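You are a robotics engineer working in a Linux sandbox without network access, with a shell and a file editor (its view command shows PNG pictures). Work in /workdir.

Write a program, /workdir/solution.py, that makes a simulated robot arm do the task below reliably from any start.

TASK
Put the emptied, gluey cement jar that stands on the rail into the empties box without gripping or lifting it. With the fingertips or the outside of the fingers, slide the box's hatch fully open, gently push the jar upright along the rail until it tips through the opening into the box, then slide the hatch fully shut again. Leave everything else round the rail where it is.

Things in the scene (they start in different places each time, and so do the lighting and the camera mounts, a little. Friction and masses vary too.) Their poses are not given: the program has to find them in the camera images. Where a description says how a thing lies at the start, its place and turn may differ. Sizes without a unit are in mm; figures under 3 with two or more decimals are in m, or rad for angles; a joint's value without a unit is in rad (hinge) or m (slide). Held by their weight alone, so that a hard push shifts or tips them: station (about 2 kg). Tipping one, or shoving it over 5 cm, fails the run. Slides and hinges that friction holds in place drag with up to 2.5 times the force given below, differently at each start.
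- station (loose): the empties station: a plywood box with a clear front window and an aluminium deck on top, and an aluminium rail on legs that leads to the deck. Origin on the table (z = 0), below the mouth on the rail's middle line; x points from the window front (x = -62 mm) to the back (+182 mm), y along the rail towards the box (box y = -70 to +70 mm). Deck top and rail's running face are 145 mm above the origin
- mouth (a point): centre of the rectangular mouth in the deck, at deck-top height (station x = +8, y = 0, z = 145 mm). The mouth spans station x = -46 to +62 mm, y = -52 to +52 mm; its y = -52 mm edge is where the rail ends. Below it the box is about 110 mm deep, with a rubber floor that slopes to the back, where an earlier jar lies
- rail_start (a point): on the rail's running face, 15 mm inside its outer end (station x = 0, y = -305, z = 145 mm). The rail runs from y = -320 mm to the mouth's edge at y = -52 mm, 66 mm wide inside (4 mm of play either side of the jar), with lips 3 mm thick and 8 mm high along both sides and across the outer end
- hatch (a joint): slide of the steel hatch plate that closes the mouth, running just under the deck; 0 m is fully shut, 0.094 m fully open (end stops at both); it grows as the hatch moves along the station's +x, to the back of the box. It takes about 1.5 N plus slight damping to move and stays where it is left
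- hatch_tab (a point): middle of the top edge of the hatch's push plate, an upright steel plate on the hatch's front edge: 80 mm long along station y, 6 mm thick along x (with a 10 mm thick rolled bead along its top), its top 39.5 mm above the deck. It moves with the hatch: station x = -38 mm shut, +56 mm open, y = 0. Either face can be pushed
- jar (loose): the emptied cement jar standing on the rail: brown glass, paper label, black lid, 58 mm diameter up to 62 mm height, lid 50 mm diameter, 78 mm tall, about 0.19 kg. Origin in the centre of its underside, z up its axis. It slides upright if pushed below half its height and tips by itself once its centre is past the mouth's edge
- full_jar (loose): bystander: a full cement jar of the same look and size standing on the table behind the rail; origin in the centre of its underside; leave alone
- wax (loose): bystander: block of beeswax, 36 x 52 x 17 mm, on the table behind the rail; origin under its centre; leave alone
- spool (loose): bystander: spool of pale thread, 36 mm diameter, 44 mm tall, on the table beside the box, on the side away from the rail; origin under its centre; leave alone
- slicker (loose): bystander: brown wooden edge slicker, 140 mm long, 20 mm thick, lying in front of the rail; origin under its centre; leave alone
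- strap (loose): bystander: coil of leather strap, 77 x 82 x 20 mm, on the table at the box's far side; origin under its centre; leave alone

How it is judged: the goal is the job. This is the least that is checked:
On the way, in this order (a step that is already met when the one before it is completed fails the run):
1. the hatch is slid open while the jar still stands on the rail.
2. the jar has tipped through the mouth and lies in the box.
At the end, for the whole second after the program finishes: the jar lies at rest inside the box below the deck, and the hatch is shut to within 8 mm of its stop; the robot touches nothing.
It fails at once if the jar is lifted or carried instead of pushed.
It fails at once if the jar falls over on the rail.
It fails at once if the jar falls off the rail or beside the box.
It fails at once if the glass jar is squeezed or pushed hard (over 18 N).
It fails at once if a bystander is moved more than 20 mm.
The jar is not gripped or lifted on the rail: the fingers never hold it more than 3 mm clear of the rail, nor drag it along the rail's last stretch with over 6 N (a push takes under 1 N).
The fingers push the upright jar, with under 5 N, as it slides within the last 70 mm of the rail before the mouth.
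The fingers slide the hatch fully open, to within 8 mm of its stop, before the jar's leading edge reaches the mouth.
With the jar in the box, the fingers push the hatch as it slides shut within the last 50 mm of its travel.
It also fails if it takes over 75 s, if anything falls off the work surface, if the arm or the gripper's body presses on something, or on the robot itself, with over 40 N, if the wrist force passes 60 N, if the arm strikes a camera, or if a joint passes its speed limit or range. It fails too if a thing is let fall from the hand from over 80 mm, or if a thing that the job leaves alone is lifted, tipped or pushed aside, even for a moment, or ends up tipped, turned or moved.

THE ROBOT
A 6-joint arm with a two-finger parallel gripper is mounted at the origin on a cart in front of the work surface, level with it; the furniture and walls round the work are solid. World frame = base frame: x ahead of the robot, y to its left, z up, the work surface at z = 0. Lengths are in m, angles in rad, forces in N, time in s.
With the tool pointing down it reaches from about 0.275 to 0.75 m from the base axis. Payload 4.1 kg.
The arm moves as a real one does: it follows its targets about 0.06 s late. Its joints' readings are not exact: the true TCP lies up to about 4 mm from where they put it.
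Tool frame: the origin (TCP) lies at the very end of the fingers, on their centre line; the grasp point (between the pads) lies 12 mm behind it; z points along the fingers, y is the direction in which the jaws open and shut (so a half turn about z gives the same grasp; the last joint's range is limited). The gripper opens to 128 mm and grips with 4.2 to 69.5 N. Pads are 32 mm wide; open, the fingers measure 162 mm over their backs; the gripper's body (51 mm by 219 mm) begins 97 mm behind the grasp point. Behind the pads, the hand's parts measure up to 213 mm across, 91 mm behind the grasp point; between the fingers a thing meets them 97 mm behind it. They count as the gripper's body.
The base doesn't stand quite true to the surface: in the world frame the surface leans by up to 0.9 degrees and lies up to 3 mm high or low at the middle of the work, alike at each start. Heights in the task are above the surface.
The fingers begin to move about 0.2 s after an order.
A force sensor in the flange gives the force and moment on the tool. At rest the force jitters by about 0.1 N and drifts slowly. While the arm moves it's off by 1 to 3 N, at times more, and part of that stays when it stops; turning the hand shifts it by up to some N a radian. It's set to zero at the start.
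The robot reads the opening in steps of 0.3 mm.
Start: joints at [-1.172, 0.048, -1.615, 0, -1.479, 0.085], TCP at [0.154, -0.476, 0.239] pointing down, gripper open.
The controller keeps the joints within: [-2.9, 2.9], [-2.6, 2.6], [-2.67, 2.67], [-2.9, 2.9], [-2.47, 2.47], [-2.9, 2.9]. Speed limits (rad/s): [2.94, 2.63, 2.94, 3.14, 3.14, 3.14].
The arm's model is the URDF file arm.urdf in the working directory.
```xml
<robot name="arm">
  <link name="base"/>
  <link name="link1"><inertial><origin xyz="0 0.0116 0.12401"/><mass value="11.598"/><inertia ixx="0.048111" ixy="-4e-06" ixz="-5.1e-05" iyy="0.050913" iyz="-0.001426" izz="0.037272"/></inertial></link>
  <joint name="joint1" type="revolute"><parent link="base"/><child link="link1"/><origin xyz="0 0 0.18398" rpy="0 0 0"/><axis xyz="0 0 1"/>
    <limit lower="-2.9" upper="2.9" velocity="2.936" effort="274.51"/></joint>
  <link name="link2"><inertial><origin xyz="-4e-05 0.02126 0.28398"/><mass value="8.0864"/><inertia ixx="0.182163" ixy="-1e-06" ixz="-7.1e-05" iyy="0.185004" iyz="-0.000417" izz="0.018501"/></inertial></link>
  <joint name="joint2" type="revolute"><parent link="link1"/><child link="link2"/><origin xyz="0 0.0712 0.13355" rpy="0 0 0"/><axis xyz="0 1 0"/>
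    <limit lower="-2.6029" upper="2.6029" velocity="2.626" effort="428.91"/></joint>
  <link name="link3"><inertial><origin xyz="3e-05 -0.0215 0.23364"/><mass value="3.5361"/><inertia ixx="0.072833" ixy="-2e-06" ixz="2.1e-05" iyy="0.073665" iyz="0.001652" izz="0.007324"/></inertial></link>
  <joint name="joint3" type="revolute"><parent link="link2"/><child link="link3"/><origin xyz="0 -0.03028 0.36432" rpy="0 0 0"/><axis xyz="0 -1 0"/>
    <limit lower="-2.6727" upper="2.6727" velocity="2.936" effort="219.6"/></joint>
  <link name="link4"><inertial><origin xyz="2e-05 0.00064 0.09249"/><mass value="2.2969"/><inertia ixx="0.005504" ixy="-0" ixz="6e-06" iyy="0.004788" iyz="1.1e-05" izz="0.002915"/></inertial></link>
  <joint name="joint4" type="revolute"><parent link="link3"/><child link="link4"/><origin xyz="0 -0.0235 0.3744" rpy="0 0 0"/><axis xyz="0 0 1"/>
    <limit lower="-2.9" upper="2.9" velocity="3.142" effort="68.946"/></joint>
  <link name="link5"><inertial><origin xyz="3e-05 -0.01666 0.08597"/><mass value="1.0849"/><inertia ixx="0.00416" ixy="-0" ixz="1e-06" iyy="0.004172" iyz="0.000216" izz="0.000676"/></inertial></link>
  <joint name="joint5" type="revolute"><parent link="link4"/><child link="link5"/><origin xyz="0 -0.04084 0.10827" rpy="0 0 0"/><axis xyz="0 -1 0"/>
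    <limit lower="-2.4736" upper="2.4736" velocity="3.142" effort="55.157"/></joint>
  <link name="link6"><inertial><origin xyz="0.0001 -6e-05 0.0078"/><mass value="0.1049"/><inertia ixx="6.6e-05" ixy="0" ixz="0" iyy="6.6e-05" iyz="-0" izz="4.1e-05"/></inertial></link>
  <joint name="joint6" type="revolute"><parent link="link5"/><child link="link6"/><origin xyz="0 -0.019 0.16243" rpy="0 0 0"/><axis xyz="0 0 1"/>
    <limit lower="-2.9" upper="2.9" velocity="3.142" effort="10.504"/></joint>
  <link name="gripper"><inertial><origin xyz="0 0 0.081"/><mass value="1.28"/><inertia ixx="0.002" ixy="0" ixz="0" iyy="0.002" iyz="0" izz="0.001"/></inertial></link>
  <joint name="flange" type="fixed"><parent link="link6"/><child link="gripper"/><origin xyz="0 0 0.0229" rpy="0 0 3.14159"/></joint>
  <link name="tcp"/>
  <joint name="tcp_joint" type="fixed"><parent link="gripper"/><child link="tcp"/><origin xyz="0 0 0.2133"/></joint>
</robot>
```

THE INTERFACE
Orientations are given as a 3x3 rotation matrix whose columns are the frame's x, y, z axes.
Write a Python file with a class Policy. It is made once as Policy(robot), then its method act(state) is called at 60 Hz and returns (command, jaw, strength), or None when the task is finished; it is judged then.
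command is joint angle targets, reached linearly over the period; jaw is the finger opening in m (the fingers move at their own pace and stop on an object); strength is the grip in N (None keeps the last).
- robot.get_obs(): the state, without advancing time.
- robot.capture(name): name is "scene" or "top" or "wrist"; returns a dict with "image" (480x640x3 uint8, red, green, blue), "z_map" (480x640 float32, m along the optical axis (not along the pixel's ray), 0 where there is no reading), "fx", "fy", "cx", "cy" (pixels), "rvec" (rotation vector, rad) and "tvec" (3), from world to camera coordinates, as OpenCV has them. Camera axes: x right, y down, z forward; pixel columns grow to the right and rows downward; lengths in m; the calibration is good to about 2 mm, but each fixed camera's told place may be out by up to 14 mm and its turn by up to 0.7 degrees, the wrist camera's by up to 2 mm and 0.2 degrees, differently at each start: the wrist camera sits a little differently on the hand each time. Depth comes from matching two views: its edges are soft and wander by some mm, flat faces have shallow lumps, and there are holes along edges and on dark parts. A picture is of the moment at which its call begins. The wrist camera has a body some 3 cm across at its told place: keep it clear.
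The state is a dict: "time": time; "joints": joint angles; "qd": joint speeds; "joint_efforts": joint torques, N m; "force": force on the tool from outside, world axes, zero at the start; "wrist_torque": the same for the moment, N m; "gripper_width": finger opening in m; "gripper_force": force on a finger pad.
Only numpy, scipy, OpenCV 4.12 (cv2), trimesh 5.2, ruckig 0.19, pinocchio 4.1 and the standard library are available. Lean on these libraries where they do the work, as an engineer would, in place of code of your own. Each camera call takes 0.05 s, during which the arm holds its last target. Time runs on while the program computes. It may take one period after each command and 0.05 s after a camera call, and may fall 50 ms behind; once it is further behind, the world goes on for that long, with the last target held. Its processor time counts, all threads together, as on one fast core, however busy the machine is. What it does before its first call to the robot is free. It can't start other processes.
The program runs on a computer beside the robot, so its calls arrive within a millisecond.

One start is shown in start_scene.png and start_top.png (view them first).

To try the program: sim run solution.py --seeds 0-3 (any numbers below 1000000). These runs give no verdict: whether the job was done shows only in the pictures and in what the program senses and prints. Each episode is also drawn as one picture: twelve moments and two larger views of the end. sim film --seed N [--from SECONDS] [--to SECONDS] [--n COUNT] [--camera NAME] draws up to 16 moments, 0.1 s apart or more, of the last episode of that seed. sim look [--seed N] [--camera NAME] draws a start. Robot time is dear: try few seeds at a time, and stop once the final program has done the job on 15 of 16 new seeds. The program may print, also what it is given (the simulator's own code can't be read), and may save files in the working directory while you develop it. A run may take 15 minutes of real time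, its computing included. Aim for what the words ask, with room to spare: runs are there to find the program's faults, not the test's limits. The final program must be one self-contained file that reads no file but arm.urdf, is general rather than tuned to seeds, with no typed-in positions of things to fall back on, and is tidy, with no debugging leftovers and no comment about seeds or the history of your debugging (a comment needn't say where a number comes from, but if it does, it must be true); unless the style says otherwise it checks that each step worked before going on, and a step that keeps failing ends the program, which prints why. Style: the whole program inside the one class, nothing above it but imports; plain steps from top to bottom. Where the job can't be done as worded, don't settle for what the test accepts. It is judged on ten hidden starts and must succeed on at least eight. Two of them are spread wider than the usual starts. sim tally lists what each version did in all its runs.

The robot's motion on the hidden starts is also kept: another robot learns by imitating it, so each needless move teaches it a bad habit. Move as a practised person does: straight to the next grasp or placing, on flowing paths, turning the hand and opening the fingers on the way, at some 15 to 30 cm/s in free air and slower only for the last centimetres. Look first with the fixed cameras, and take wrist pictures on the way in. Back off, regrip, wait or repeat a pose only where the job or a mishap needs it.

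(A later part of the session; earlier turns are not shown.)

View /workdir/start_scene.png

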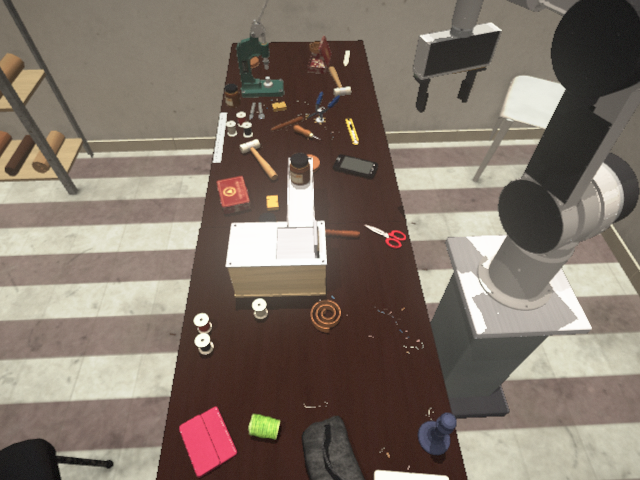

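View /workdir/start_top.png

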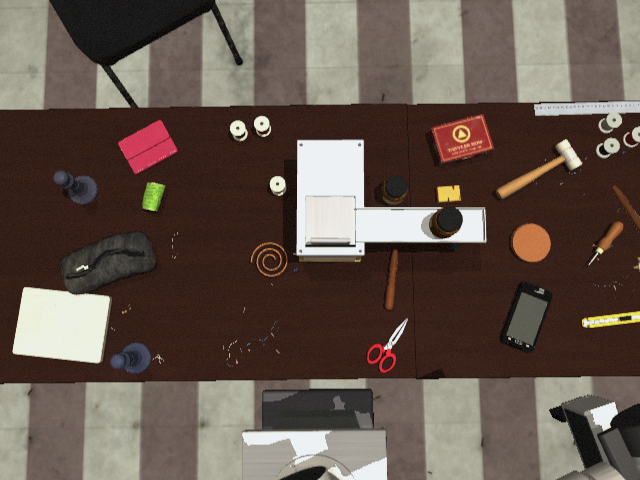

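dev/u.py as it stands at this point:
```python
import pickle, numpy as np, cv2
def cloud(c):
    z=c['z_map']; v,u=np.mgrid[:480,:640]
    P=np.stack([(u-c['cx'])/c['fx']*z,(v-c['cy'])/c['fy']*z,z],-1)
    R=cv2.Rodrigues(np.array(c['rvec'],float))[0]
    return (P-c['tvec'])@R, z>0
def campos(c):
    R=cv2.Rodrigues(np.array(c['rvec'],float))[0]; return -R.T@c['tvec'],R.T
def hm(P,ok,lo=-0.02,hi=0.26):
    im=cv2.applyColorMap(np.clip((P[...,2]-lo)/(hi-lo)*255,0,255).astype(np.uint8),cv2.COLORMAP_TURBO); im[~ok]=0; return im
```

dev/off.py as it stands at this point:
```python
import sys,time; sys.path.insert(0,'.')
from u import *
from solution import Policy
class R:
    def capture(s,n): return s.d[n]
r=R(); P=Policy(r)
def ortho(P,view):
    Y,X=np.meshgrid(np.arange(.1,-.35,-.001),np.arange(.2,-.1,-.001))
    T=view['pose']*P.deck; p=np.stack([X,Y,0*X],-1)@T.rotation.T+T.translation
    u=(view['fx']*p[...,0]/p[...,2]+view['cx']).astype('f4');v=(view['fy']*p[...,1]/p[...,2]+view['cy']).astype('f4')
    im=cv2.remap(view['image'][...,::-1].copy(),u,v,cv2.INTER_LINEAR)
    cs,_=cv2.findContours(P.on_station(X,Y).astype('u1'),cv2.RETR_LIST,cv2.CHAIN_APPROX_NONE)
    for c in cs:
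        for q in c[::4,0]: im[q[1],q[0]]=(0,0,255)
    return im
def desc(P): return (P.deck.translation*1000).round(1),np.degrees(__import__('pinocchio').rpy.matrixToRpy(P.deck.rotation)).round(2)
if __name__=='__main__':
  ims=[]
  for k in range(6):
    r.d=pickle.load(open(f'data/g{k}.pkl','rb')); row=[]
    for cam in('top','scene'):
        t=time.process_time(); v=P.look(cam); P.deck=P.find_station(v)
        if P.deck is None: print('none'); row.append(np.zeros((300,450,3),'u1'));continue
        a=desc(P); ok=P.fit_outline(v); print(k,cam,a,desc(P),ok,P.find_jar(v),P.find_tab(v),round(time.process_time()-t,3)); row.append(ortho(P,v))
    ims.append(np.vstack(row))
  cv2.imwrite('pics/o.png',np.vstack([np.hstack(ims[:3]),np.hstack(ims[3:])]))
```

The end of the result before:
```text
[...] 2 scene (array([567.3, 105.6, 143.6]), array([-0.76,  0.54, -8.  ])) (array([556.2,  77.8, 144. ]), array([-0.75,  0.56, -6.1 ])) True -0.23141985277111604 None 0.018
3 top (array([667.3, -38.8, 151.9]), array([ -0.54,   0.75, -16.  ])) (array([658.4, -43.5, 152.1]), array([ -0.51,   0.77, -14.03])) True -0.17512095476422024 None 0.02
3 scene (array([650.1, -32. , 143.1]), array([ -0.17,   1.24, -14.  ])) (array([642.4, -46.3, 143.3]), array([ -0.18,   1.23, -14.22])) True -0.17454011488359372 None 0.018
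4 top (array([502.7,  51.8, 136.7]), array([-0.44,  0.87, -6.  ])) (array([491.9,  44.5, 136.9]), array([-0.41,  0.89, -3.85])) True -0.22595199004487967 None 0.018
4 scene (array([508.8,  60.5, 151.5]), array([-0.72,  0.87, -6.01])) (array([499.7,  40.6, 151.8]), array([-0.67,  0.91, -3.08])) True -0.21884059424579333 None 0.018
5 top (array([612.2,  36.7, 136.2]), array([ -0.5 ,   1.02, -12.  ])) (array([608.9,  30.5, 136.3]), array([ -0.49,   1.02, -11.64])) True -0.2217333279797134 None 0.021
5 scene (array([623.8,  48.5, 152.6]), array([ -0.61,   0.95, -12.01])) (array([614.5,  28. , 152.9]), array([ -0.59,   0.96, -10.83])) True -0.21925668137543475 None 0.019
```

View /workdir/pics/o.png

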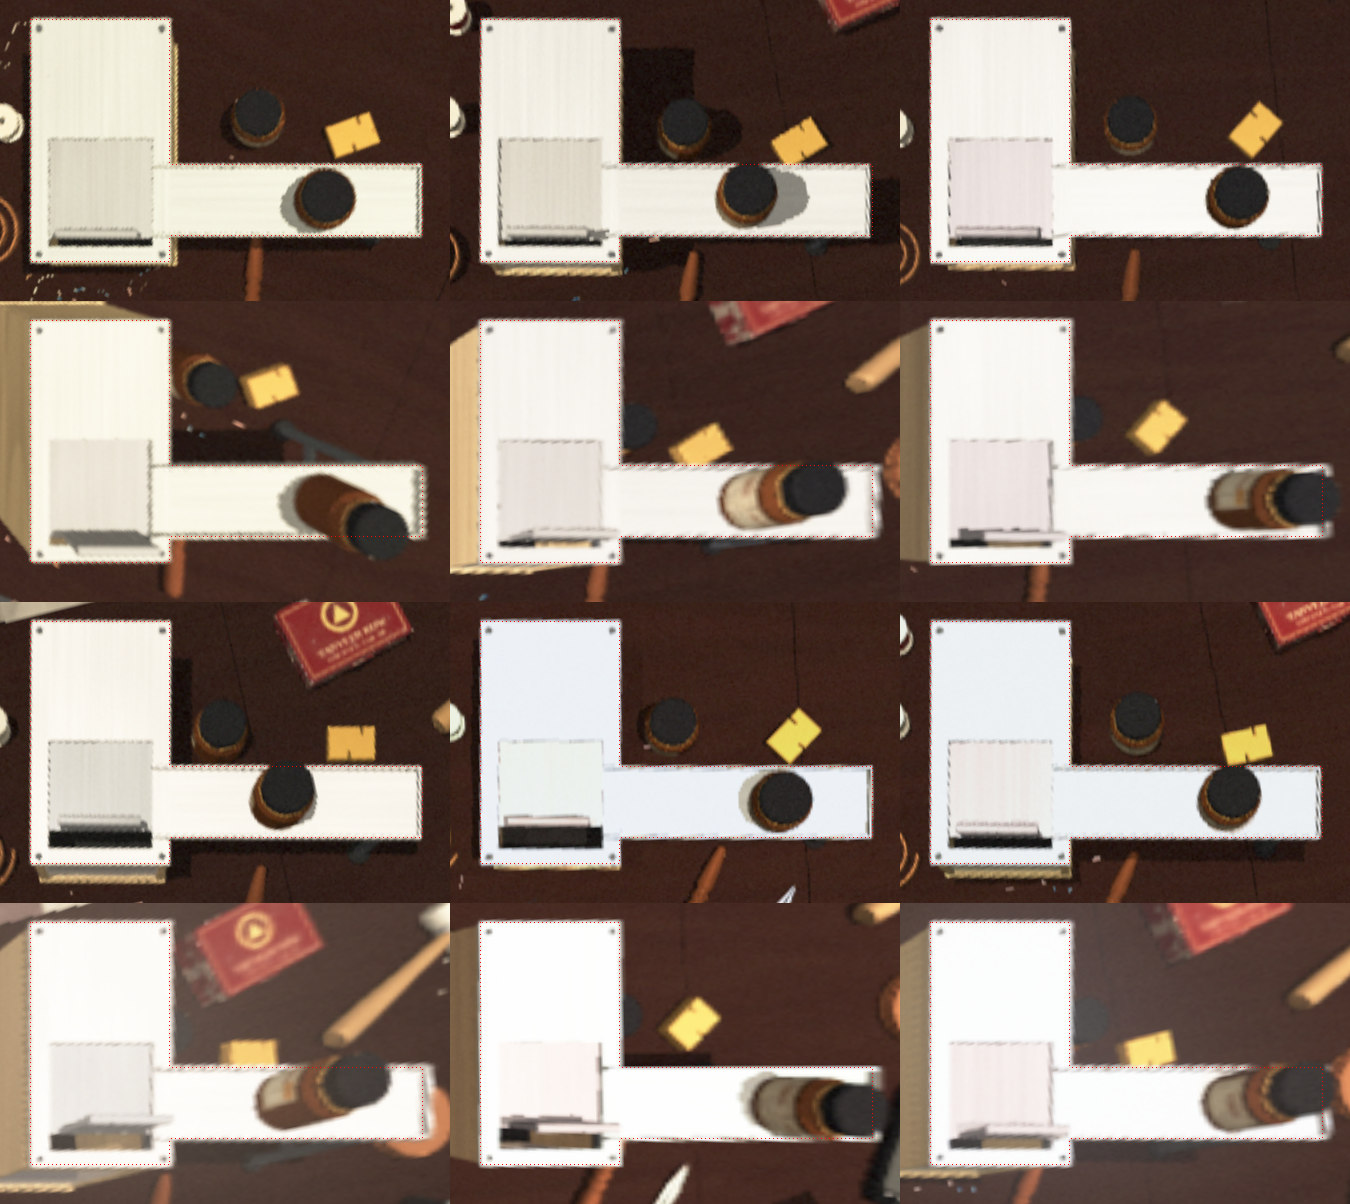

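```bash
cd /workdir; cat > dev/tail.py <<'E'


import pickle, time as _t
_Base = Policy
class Policy(_Base):
    def __init__(s, robot):
        super().__init__(robot); s.log=[]; s.views=[]; s.ev=[]
    def act(s, st):
        out=super().act(st)
        p=s.forward(st['joints']).translation
        s.log.append((st['time'],p,np.array(st['force']),s.setpoint()[:3],np.array(st['qd'])))
        if out is None:
            fin={n:s.robot.capture(n) for n in('scene','wrist')}
            t=s.deck.translation
            name=f"data/r_{int(t[0]*1000)}_{int(t[1]*1000)}.pkl"; print(name)
            pickle.dump(dict(log=s.log,views=s.views,deck=s.deck.homogeneous,ev=s.ev,fin=fin),open(name,'wb'))
        return out
    def look(s,c):
        v=super().look(c); s.views.append((c,s.state['time'],{k:x for k,x in v.items() if k not in('pose','points')},None if s.deck is None else s.deck.homogeneous.copy(),np.array(s.state['joints']))); return v
    def fit_outline(s,v):
        ok=super().fit_outline(v); print('fit',ok,(s.deck.translation*1000).round(1),np.degrees(pin.rpy.matrixToRpy(s.deck.rotation)).round(2)); return ok
    def find_tab(s,v):
        x=super().find_tab(v); print(f"t={s.state['time']:.2f} tab",x if x is None else round(x*1000,1)); return x
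    def find_jar(s,v):
        x=super().find_jar(v); print('jar',x if x is None else round(x*1000,1)); return x
    def mouth_is_clear(s,v):
        x=super().mouth_is_clear(v); print(f"t={s.state['time']:.2f} clear",x); return x
    def halt(s):
        super().halt(); print(f"t={s.state['time']:.2f} halt at",(s.place()*1000).round(1))
E
cat > dev/run.sh <<'E'
cd /workdir; cat solution.py dev/tail.py > dev/logged.py; sim run dev/logged.py --seeds $1
E
cat > dev/plot.py <<'E'
import sys; from u import *
ims=[]
for f in sys.argv[1:]:
    d=pickle.load(open(f,'rb')); T=d['deck']; L=d['log']
    t=np.array([l[0] for l in L]); p=(np.array([l[1] for l in L])-T[:3,3])@T[:3,:3]; F=np.array([l[2] for l in L])@T[:3,:3]
    v=np.linalg.norm(np.gradient(p,t,axis=0),axis=1)
    F=F-F[np.searchsorted(t,4.2)]
    im=np.full((600,1800,3),255,'u1'); X=lambda t:t/16*1800
    for k in range(17): cv2.line(im,(int(X(k)),0),(int(X(k)),600),(220,)*3); cv2.putText(im,str(k),(int(X(k)),595),0,.4,(0,0,0))
    for k in range(-8,9,2): cv2.line(im,(0,420-k*20),(1800,420-k*20),(220,)*3); cv2.putText(im,str(k),(0,420-k*20),0,.4,(0,0,0))
    for k in range(-3,2): cv2.line(im,(0,80-k*50),(1800,80-k*50),(220,)*3)
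    pl=lambda y,c:cv2.polylines(im,[np.c_[X(t),y].astype('i4')],False,c,1,cv2.LINE_AA)
    for i,c in enumerate([(0,0,255),(0,160,0),(255,0,0)]): pl(80-p[:,i]*500,c); pl(420-F[:,i]*20,c)
    pl(230-v*500,(0,0,0)); ims.append(im)
    print(f,'gaps',[(round(a,2),round(b,3)) for a,b in zip(t,np.diff(t)) if b>.02])
cv2.imwrite('pics/p.png',np.vstack(ims))
E
bash dev/run.sh 0-1
```

```text
seed 0: ran (20.43 s)
  peaks (forces smoothed over 0.04 s; joint_speed as a share of its limit): {'wrist_N': 10.37, 'joint_speed': 0.35}
  printed:
    fit True [658.5 -43.5 152. ] [ -0.54   0.78 -14.06]
    jar -177.4
    fit True [648.  -38.2 148.6] [ -0.12   0.86 -12.86]
    t=2.27 tab -23.4
    jar -175.7
    t=5.27 halt at [39.1  0.1 19.1]
    t=5.27 tab 60.0
    t=9.75 clear True
    t=12.75 halt at [-14.3  -0.3  17.9]
    t=13.63 tab -33.0
    t=15.25 halt at [-14.3  -0.1  18.3]
    t=16.13 tab -33.1
    t=17.77 halt at [-14.2  -0.1  18.3]
    t=18.65 tab -32.9
    Stopped: the hatch does not shut fully
    data/r_648_-38.pkl
seed 1: ran (15.77 s)
  peaks (forces smoothed over 0.04 s; joint_speed as a share of its limit): {'wrist_N': 9.56, 'joint_speed': 0.24}
  printed:
    fit True [431.8 159.  143.2] [ 0.57  0.9  22.15]
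    jar -221.6
    fit True [435.5 146.  149.3] [ 0.32  0.84 22.91]
    t=2.25 tab -34.0
    jar -219.2
    t=5.32 halt at [38.1  0.1 19.2]
    t=5.32 tab 59.0
    t=10.40 clear True
    t=13.43 halt at [-15.2  -0.2  18.4]
    t=14.32 tab -34.6
    Done: the jar is in the box and the hatch is shut.
    data/r_435_146.pkl
seed 0 drawn, picture: /workdir/pics/film_9_0.png
seed 1 drawn, picture: /workdir/pics/film_9_1.png
2 run
```

```bash
cd /workdir; python3 dev/plot.py data/r_648_-38.pkl data/r_435_146.pkl; cat > dev/wv.py <<'E'
import sys; from u import *
rows=[]
for f in sys.argv[1:]:
    d=pickle.load(open(f,'rb')); T=d['deck']; a=[];b=[]
    for c,t,v,_,q in [x for x in d['views'] if x[0]=='wrist'][:4]:
        P,ok=cloud(v); P=(P-T[:3,3])@T[:3,:3]
        a.append(v['image'][:380,:,::-1]); b.append(hm(P,ok,-.04,.08)[:380])
    rows+= [np.hstack(a),np.hstack(b)]
cv2.imwrite('pics/w.png',cv2.resize(np.vstack(rows),None,fx=.78,fy=.78,interpolation=cv2.INTER_AREA))
E
python3 dev/wv.py data/r_648_-38.pkl data/r_435_146.pkl
```

View /workdir/pics/p.png

View /workdir/pics/w.png

View /workdir/pics/film_9_1.png

```text
data/r_648_-38.pkl gaps [(np.float64(0.0), np.float64(0.067)), (np.float64(2.27), np.float64(0.067)), (np.float64(5.27), np.float64(0.067)), (np.float64(9.75), np.float64(0.067)), (np.float64(13.63), np.float64(0.067)), (np.float64(16.13), np.float64(0.067)), (np.float64(18.65), np.float64(0.067))]
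data/r_435_146.pkl gaps [(np.float64(0.0), np.float64(0.067)), (np.float64(2.25), np.float64(0.067)), (np.float64(5.32), np.float64(0.067)), (np.float64(10.4), np.float64(0.067))]
```

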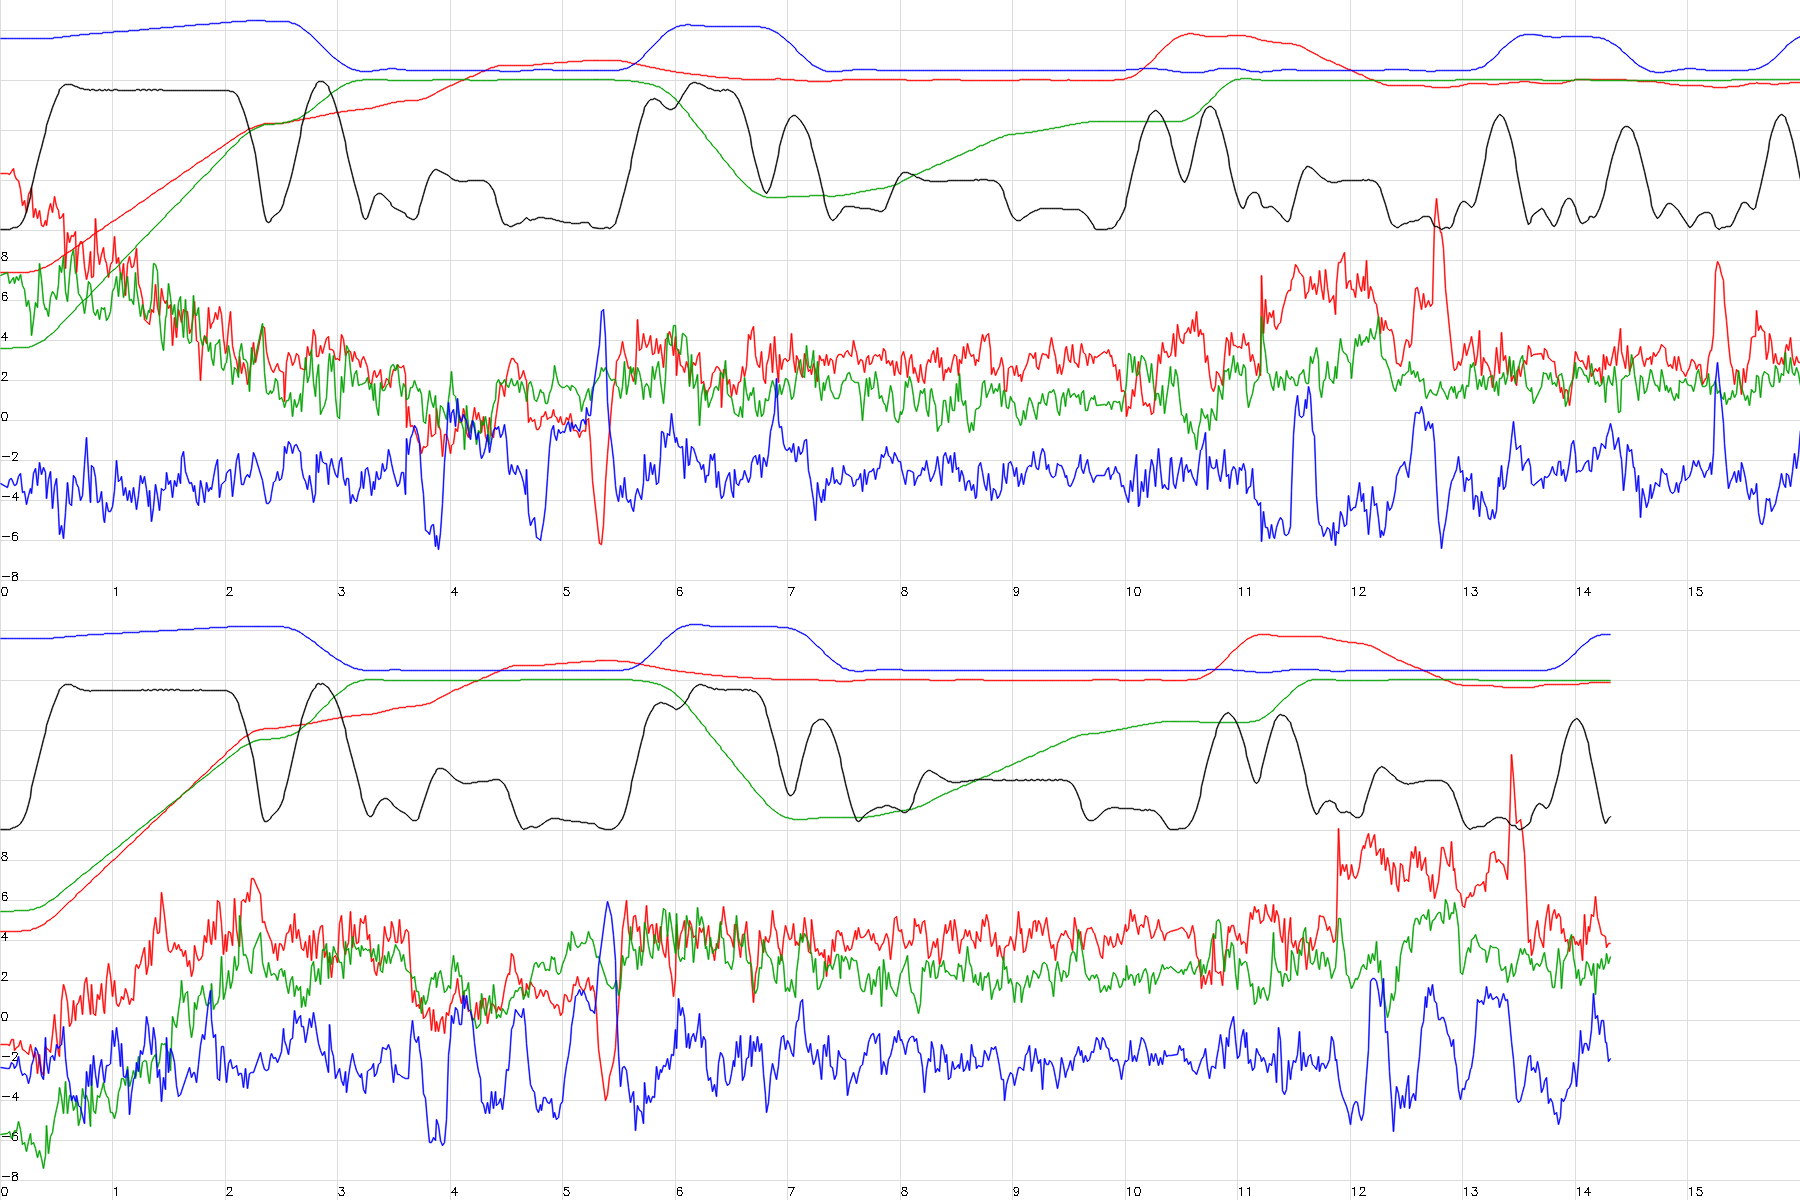

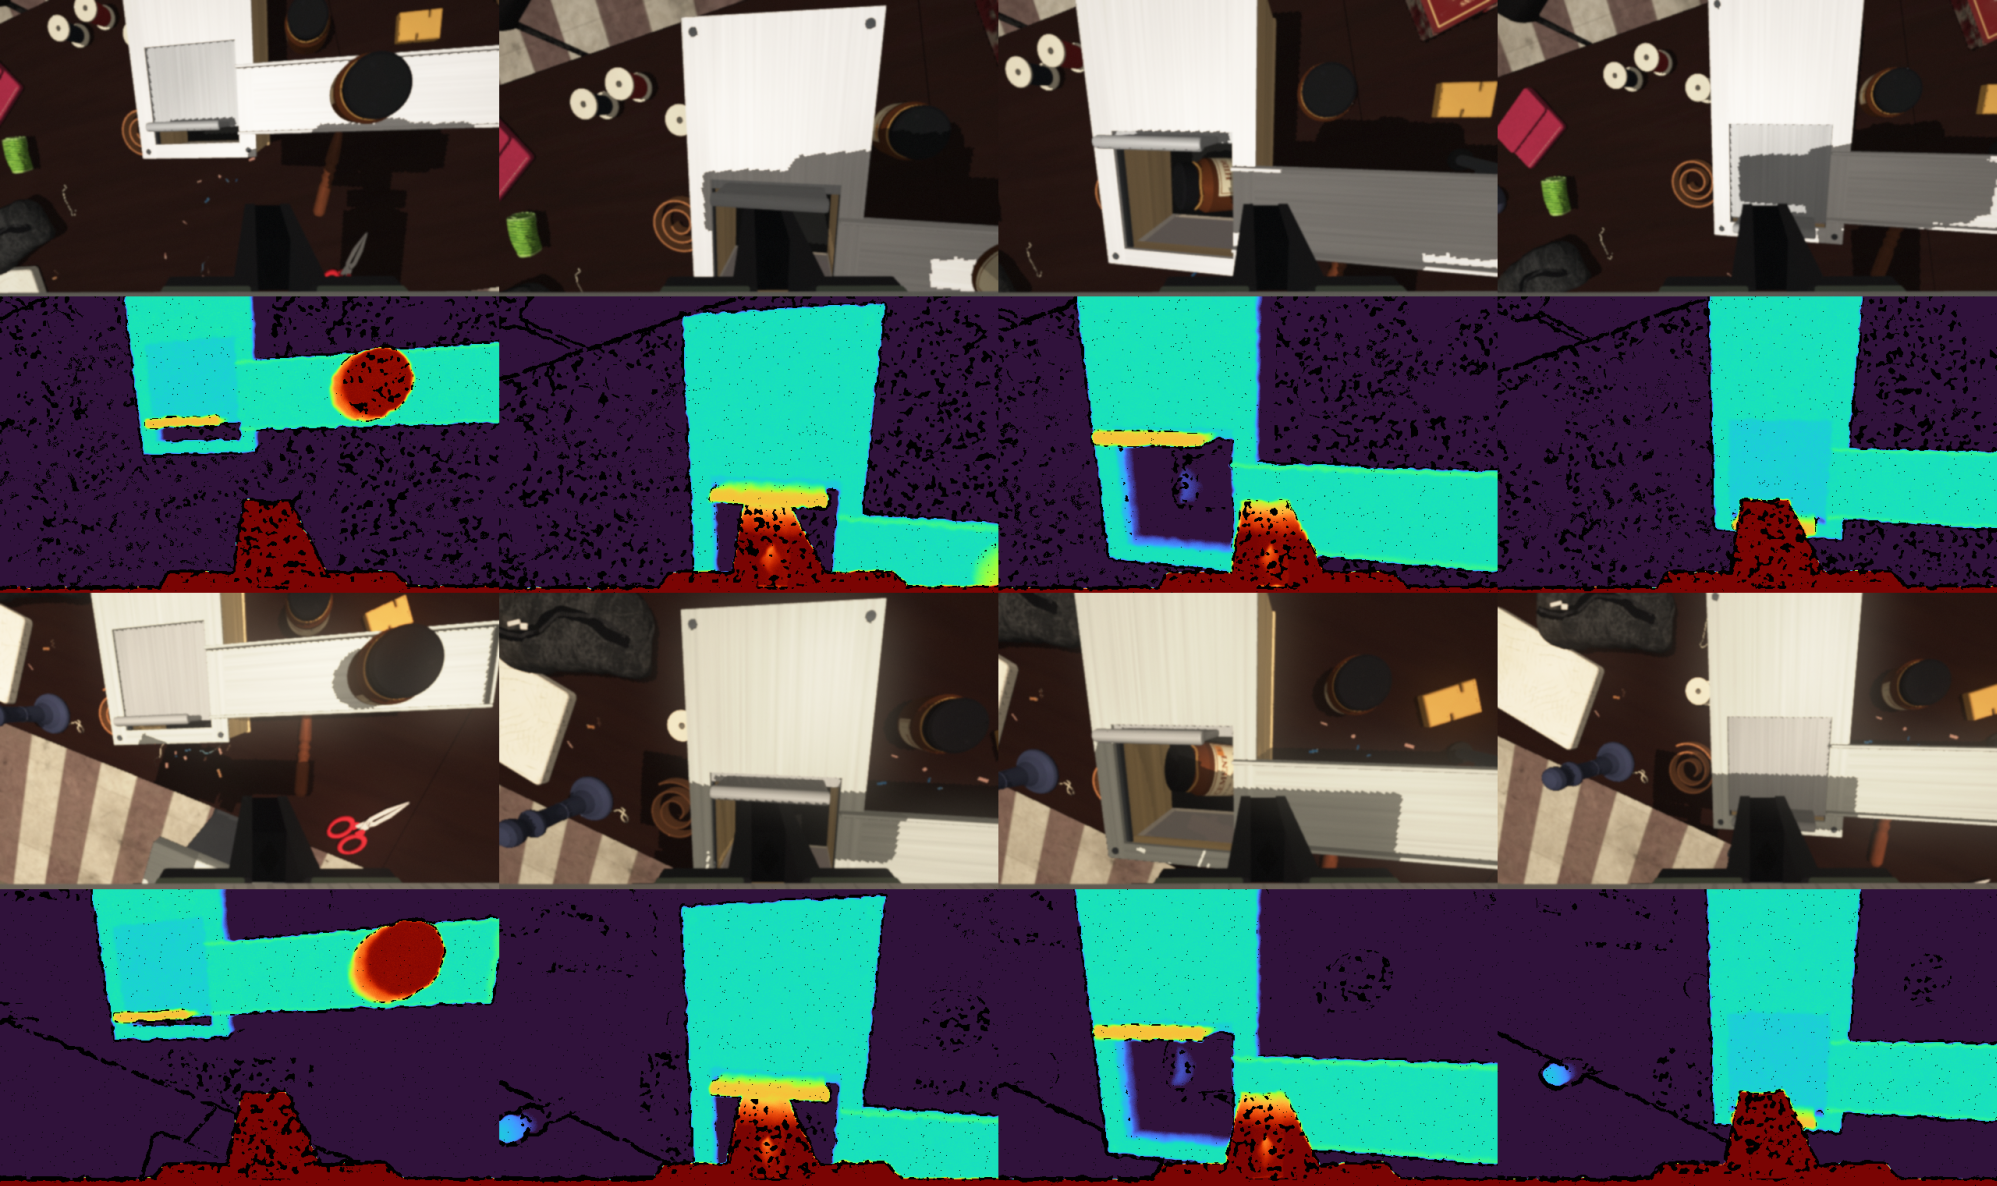

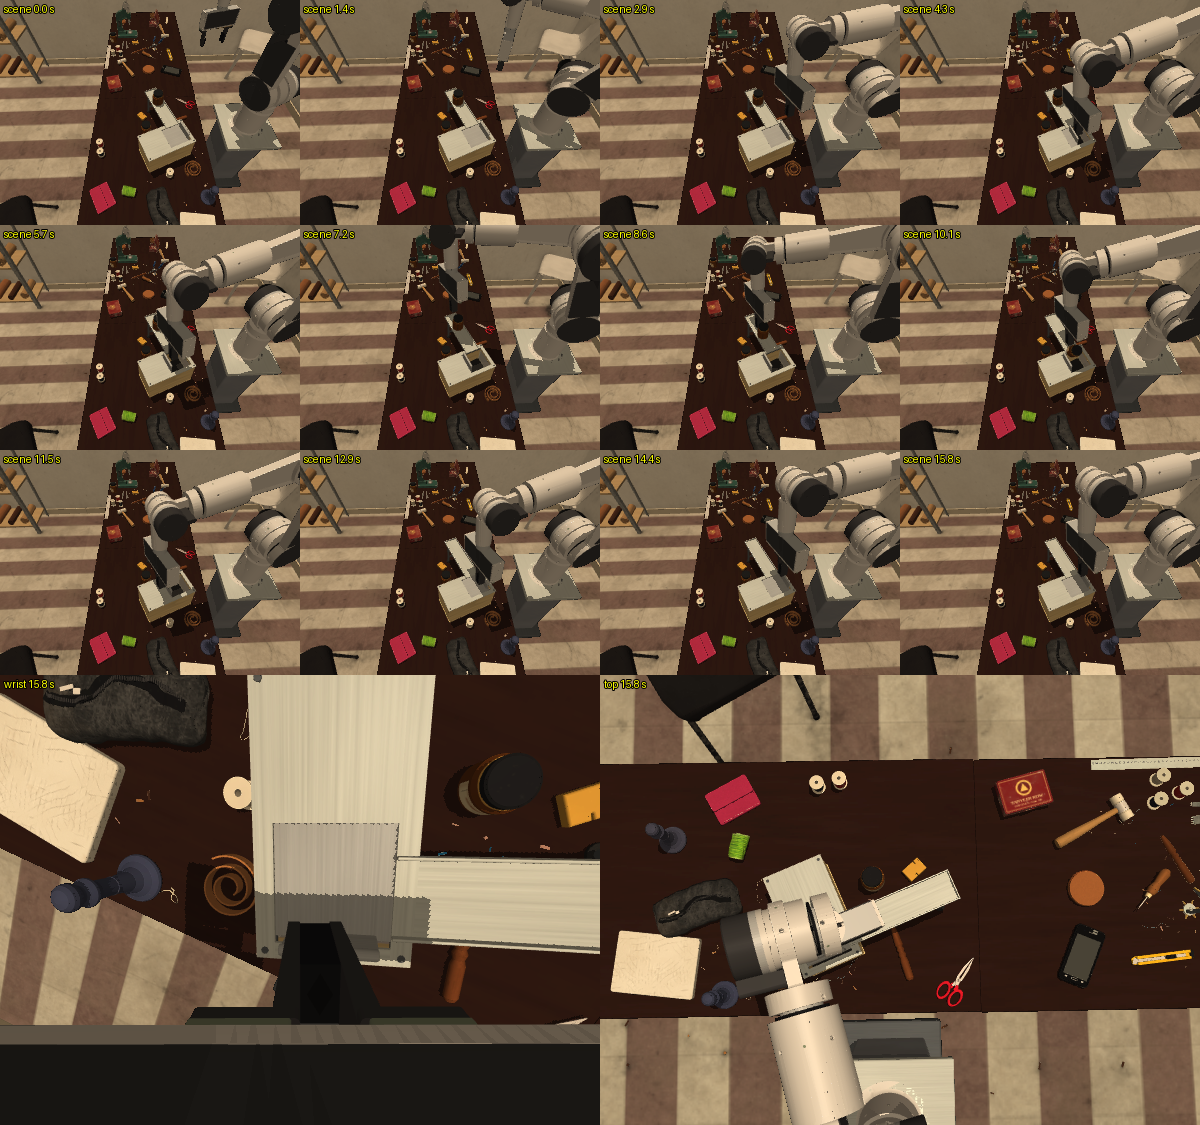

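```bash
cd /workdir; cat > dev/refit.py <<'E'
from off import *
import pinocchio as pin
ims=[]
for f in sys.argv[1:]:
    d=pickle.load(open(f,'rb')); T=pin.SE3(d['deck']); row=[]
    for c,t,v,_,q in [x for x in d['views'] if x[0]=='wrist'][:4]:
        r.d={c:v}; P.state={'joints':q}; P.deck=T.copy(); w=P.look(c)
        h=P.forward(q); cam=h.inverse()*w['pose'].inverse()
        row.append(cv2.resize(ortho(P,w)[100:,:330],None,fx=1.5,fy=1.5,interpolation=cv2.INTER_CUBIC))
        a=P.fit_level(w); ok=P.fit_outline(w); D=T.inverse()*P.deck
        print(round(t,2),a,ok,(D.translation*1000).round(1),np.degrees(pin.rpy.matrixToRpy(D.rotation)).round(2),P.find_tab(w),(cam.translation*1000).round(1))
    ims.append(np.hstack(row))
cv2.imwrite('pics/o.png',np.vstack(ims))
E
python3 dev/refit.py data/r_648_-38.pkl data/r_435_146.pkl
```

View /workdir/pics/o.png

```text
2.27 True True [ 0. -0. -0.] [-0. -0. -0.] -0.0234243027241426 [  77.2  -11.3 -194. ]
5.27 True True [ 1.  -2.2 -1.2] [-0.02 -0.03  0.  ] 0.05902190630097237 [  77.2  -11.3 -194. ]
9.75 True True [ 0.8 -2.1 -0.6] [-0.01 -0.05 -0.07] 0.056436115166418964 [  77.2  -11.3 -194. ]
13.63 True True [ 0.8 -1.  -0.8] [-0.01 -0.01 -0.25] -0.03360055271358525 [  77.2  -11.3 -194. ]
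2.25 True True [ 0.  0. -0.] [-0.01 -0.03 -0.01] -0.034002870463630264 [  77.2  -11.3 -194. ]
5.32 True True [-0.1 -1.7 -0.9] [-0.04  0.13 -0.51] 0.05911536800160759 [  77.2  -11.3 -194. ]
10.4 True True [-1.  -1.8 -0.5] [-0.    0.07 -0.54] 0.0576056987459649 [  77.2  -11.3 -194. ]
14.32 True True [-1.2 -1.7 -0.9] [-0.02  0.12 -0.14] -0.03350335942696747 [  77.2  -11.3 -194. ]
```

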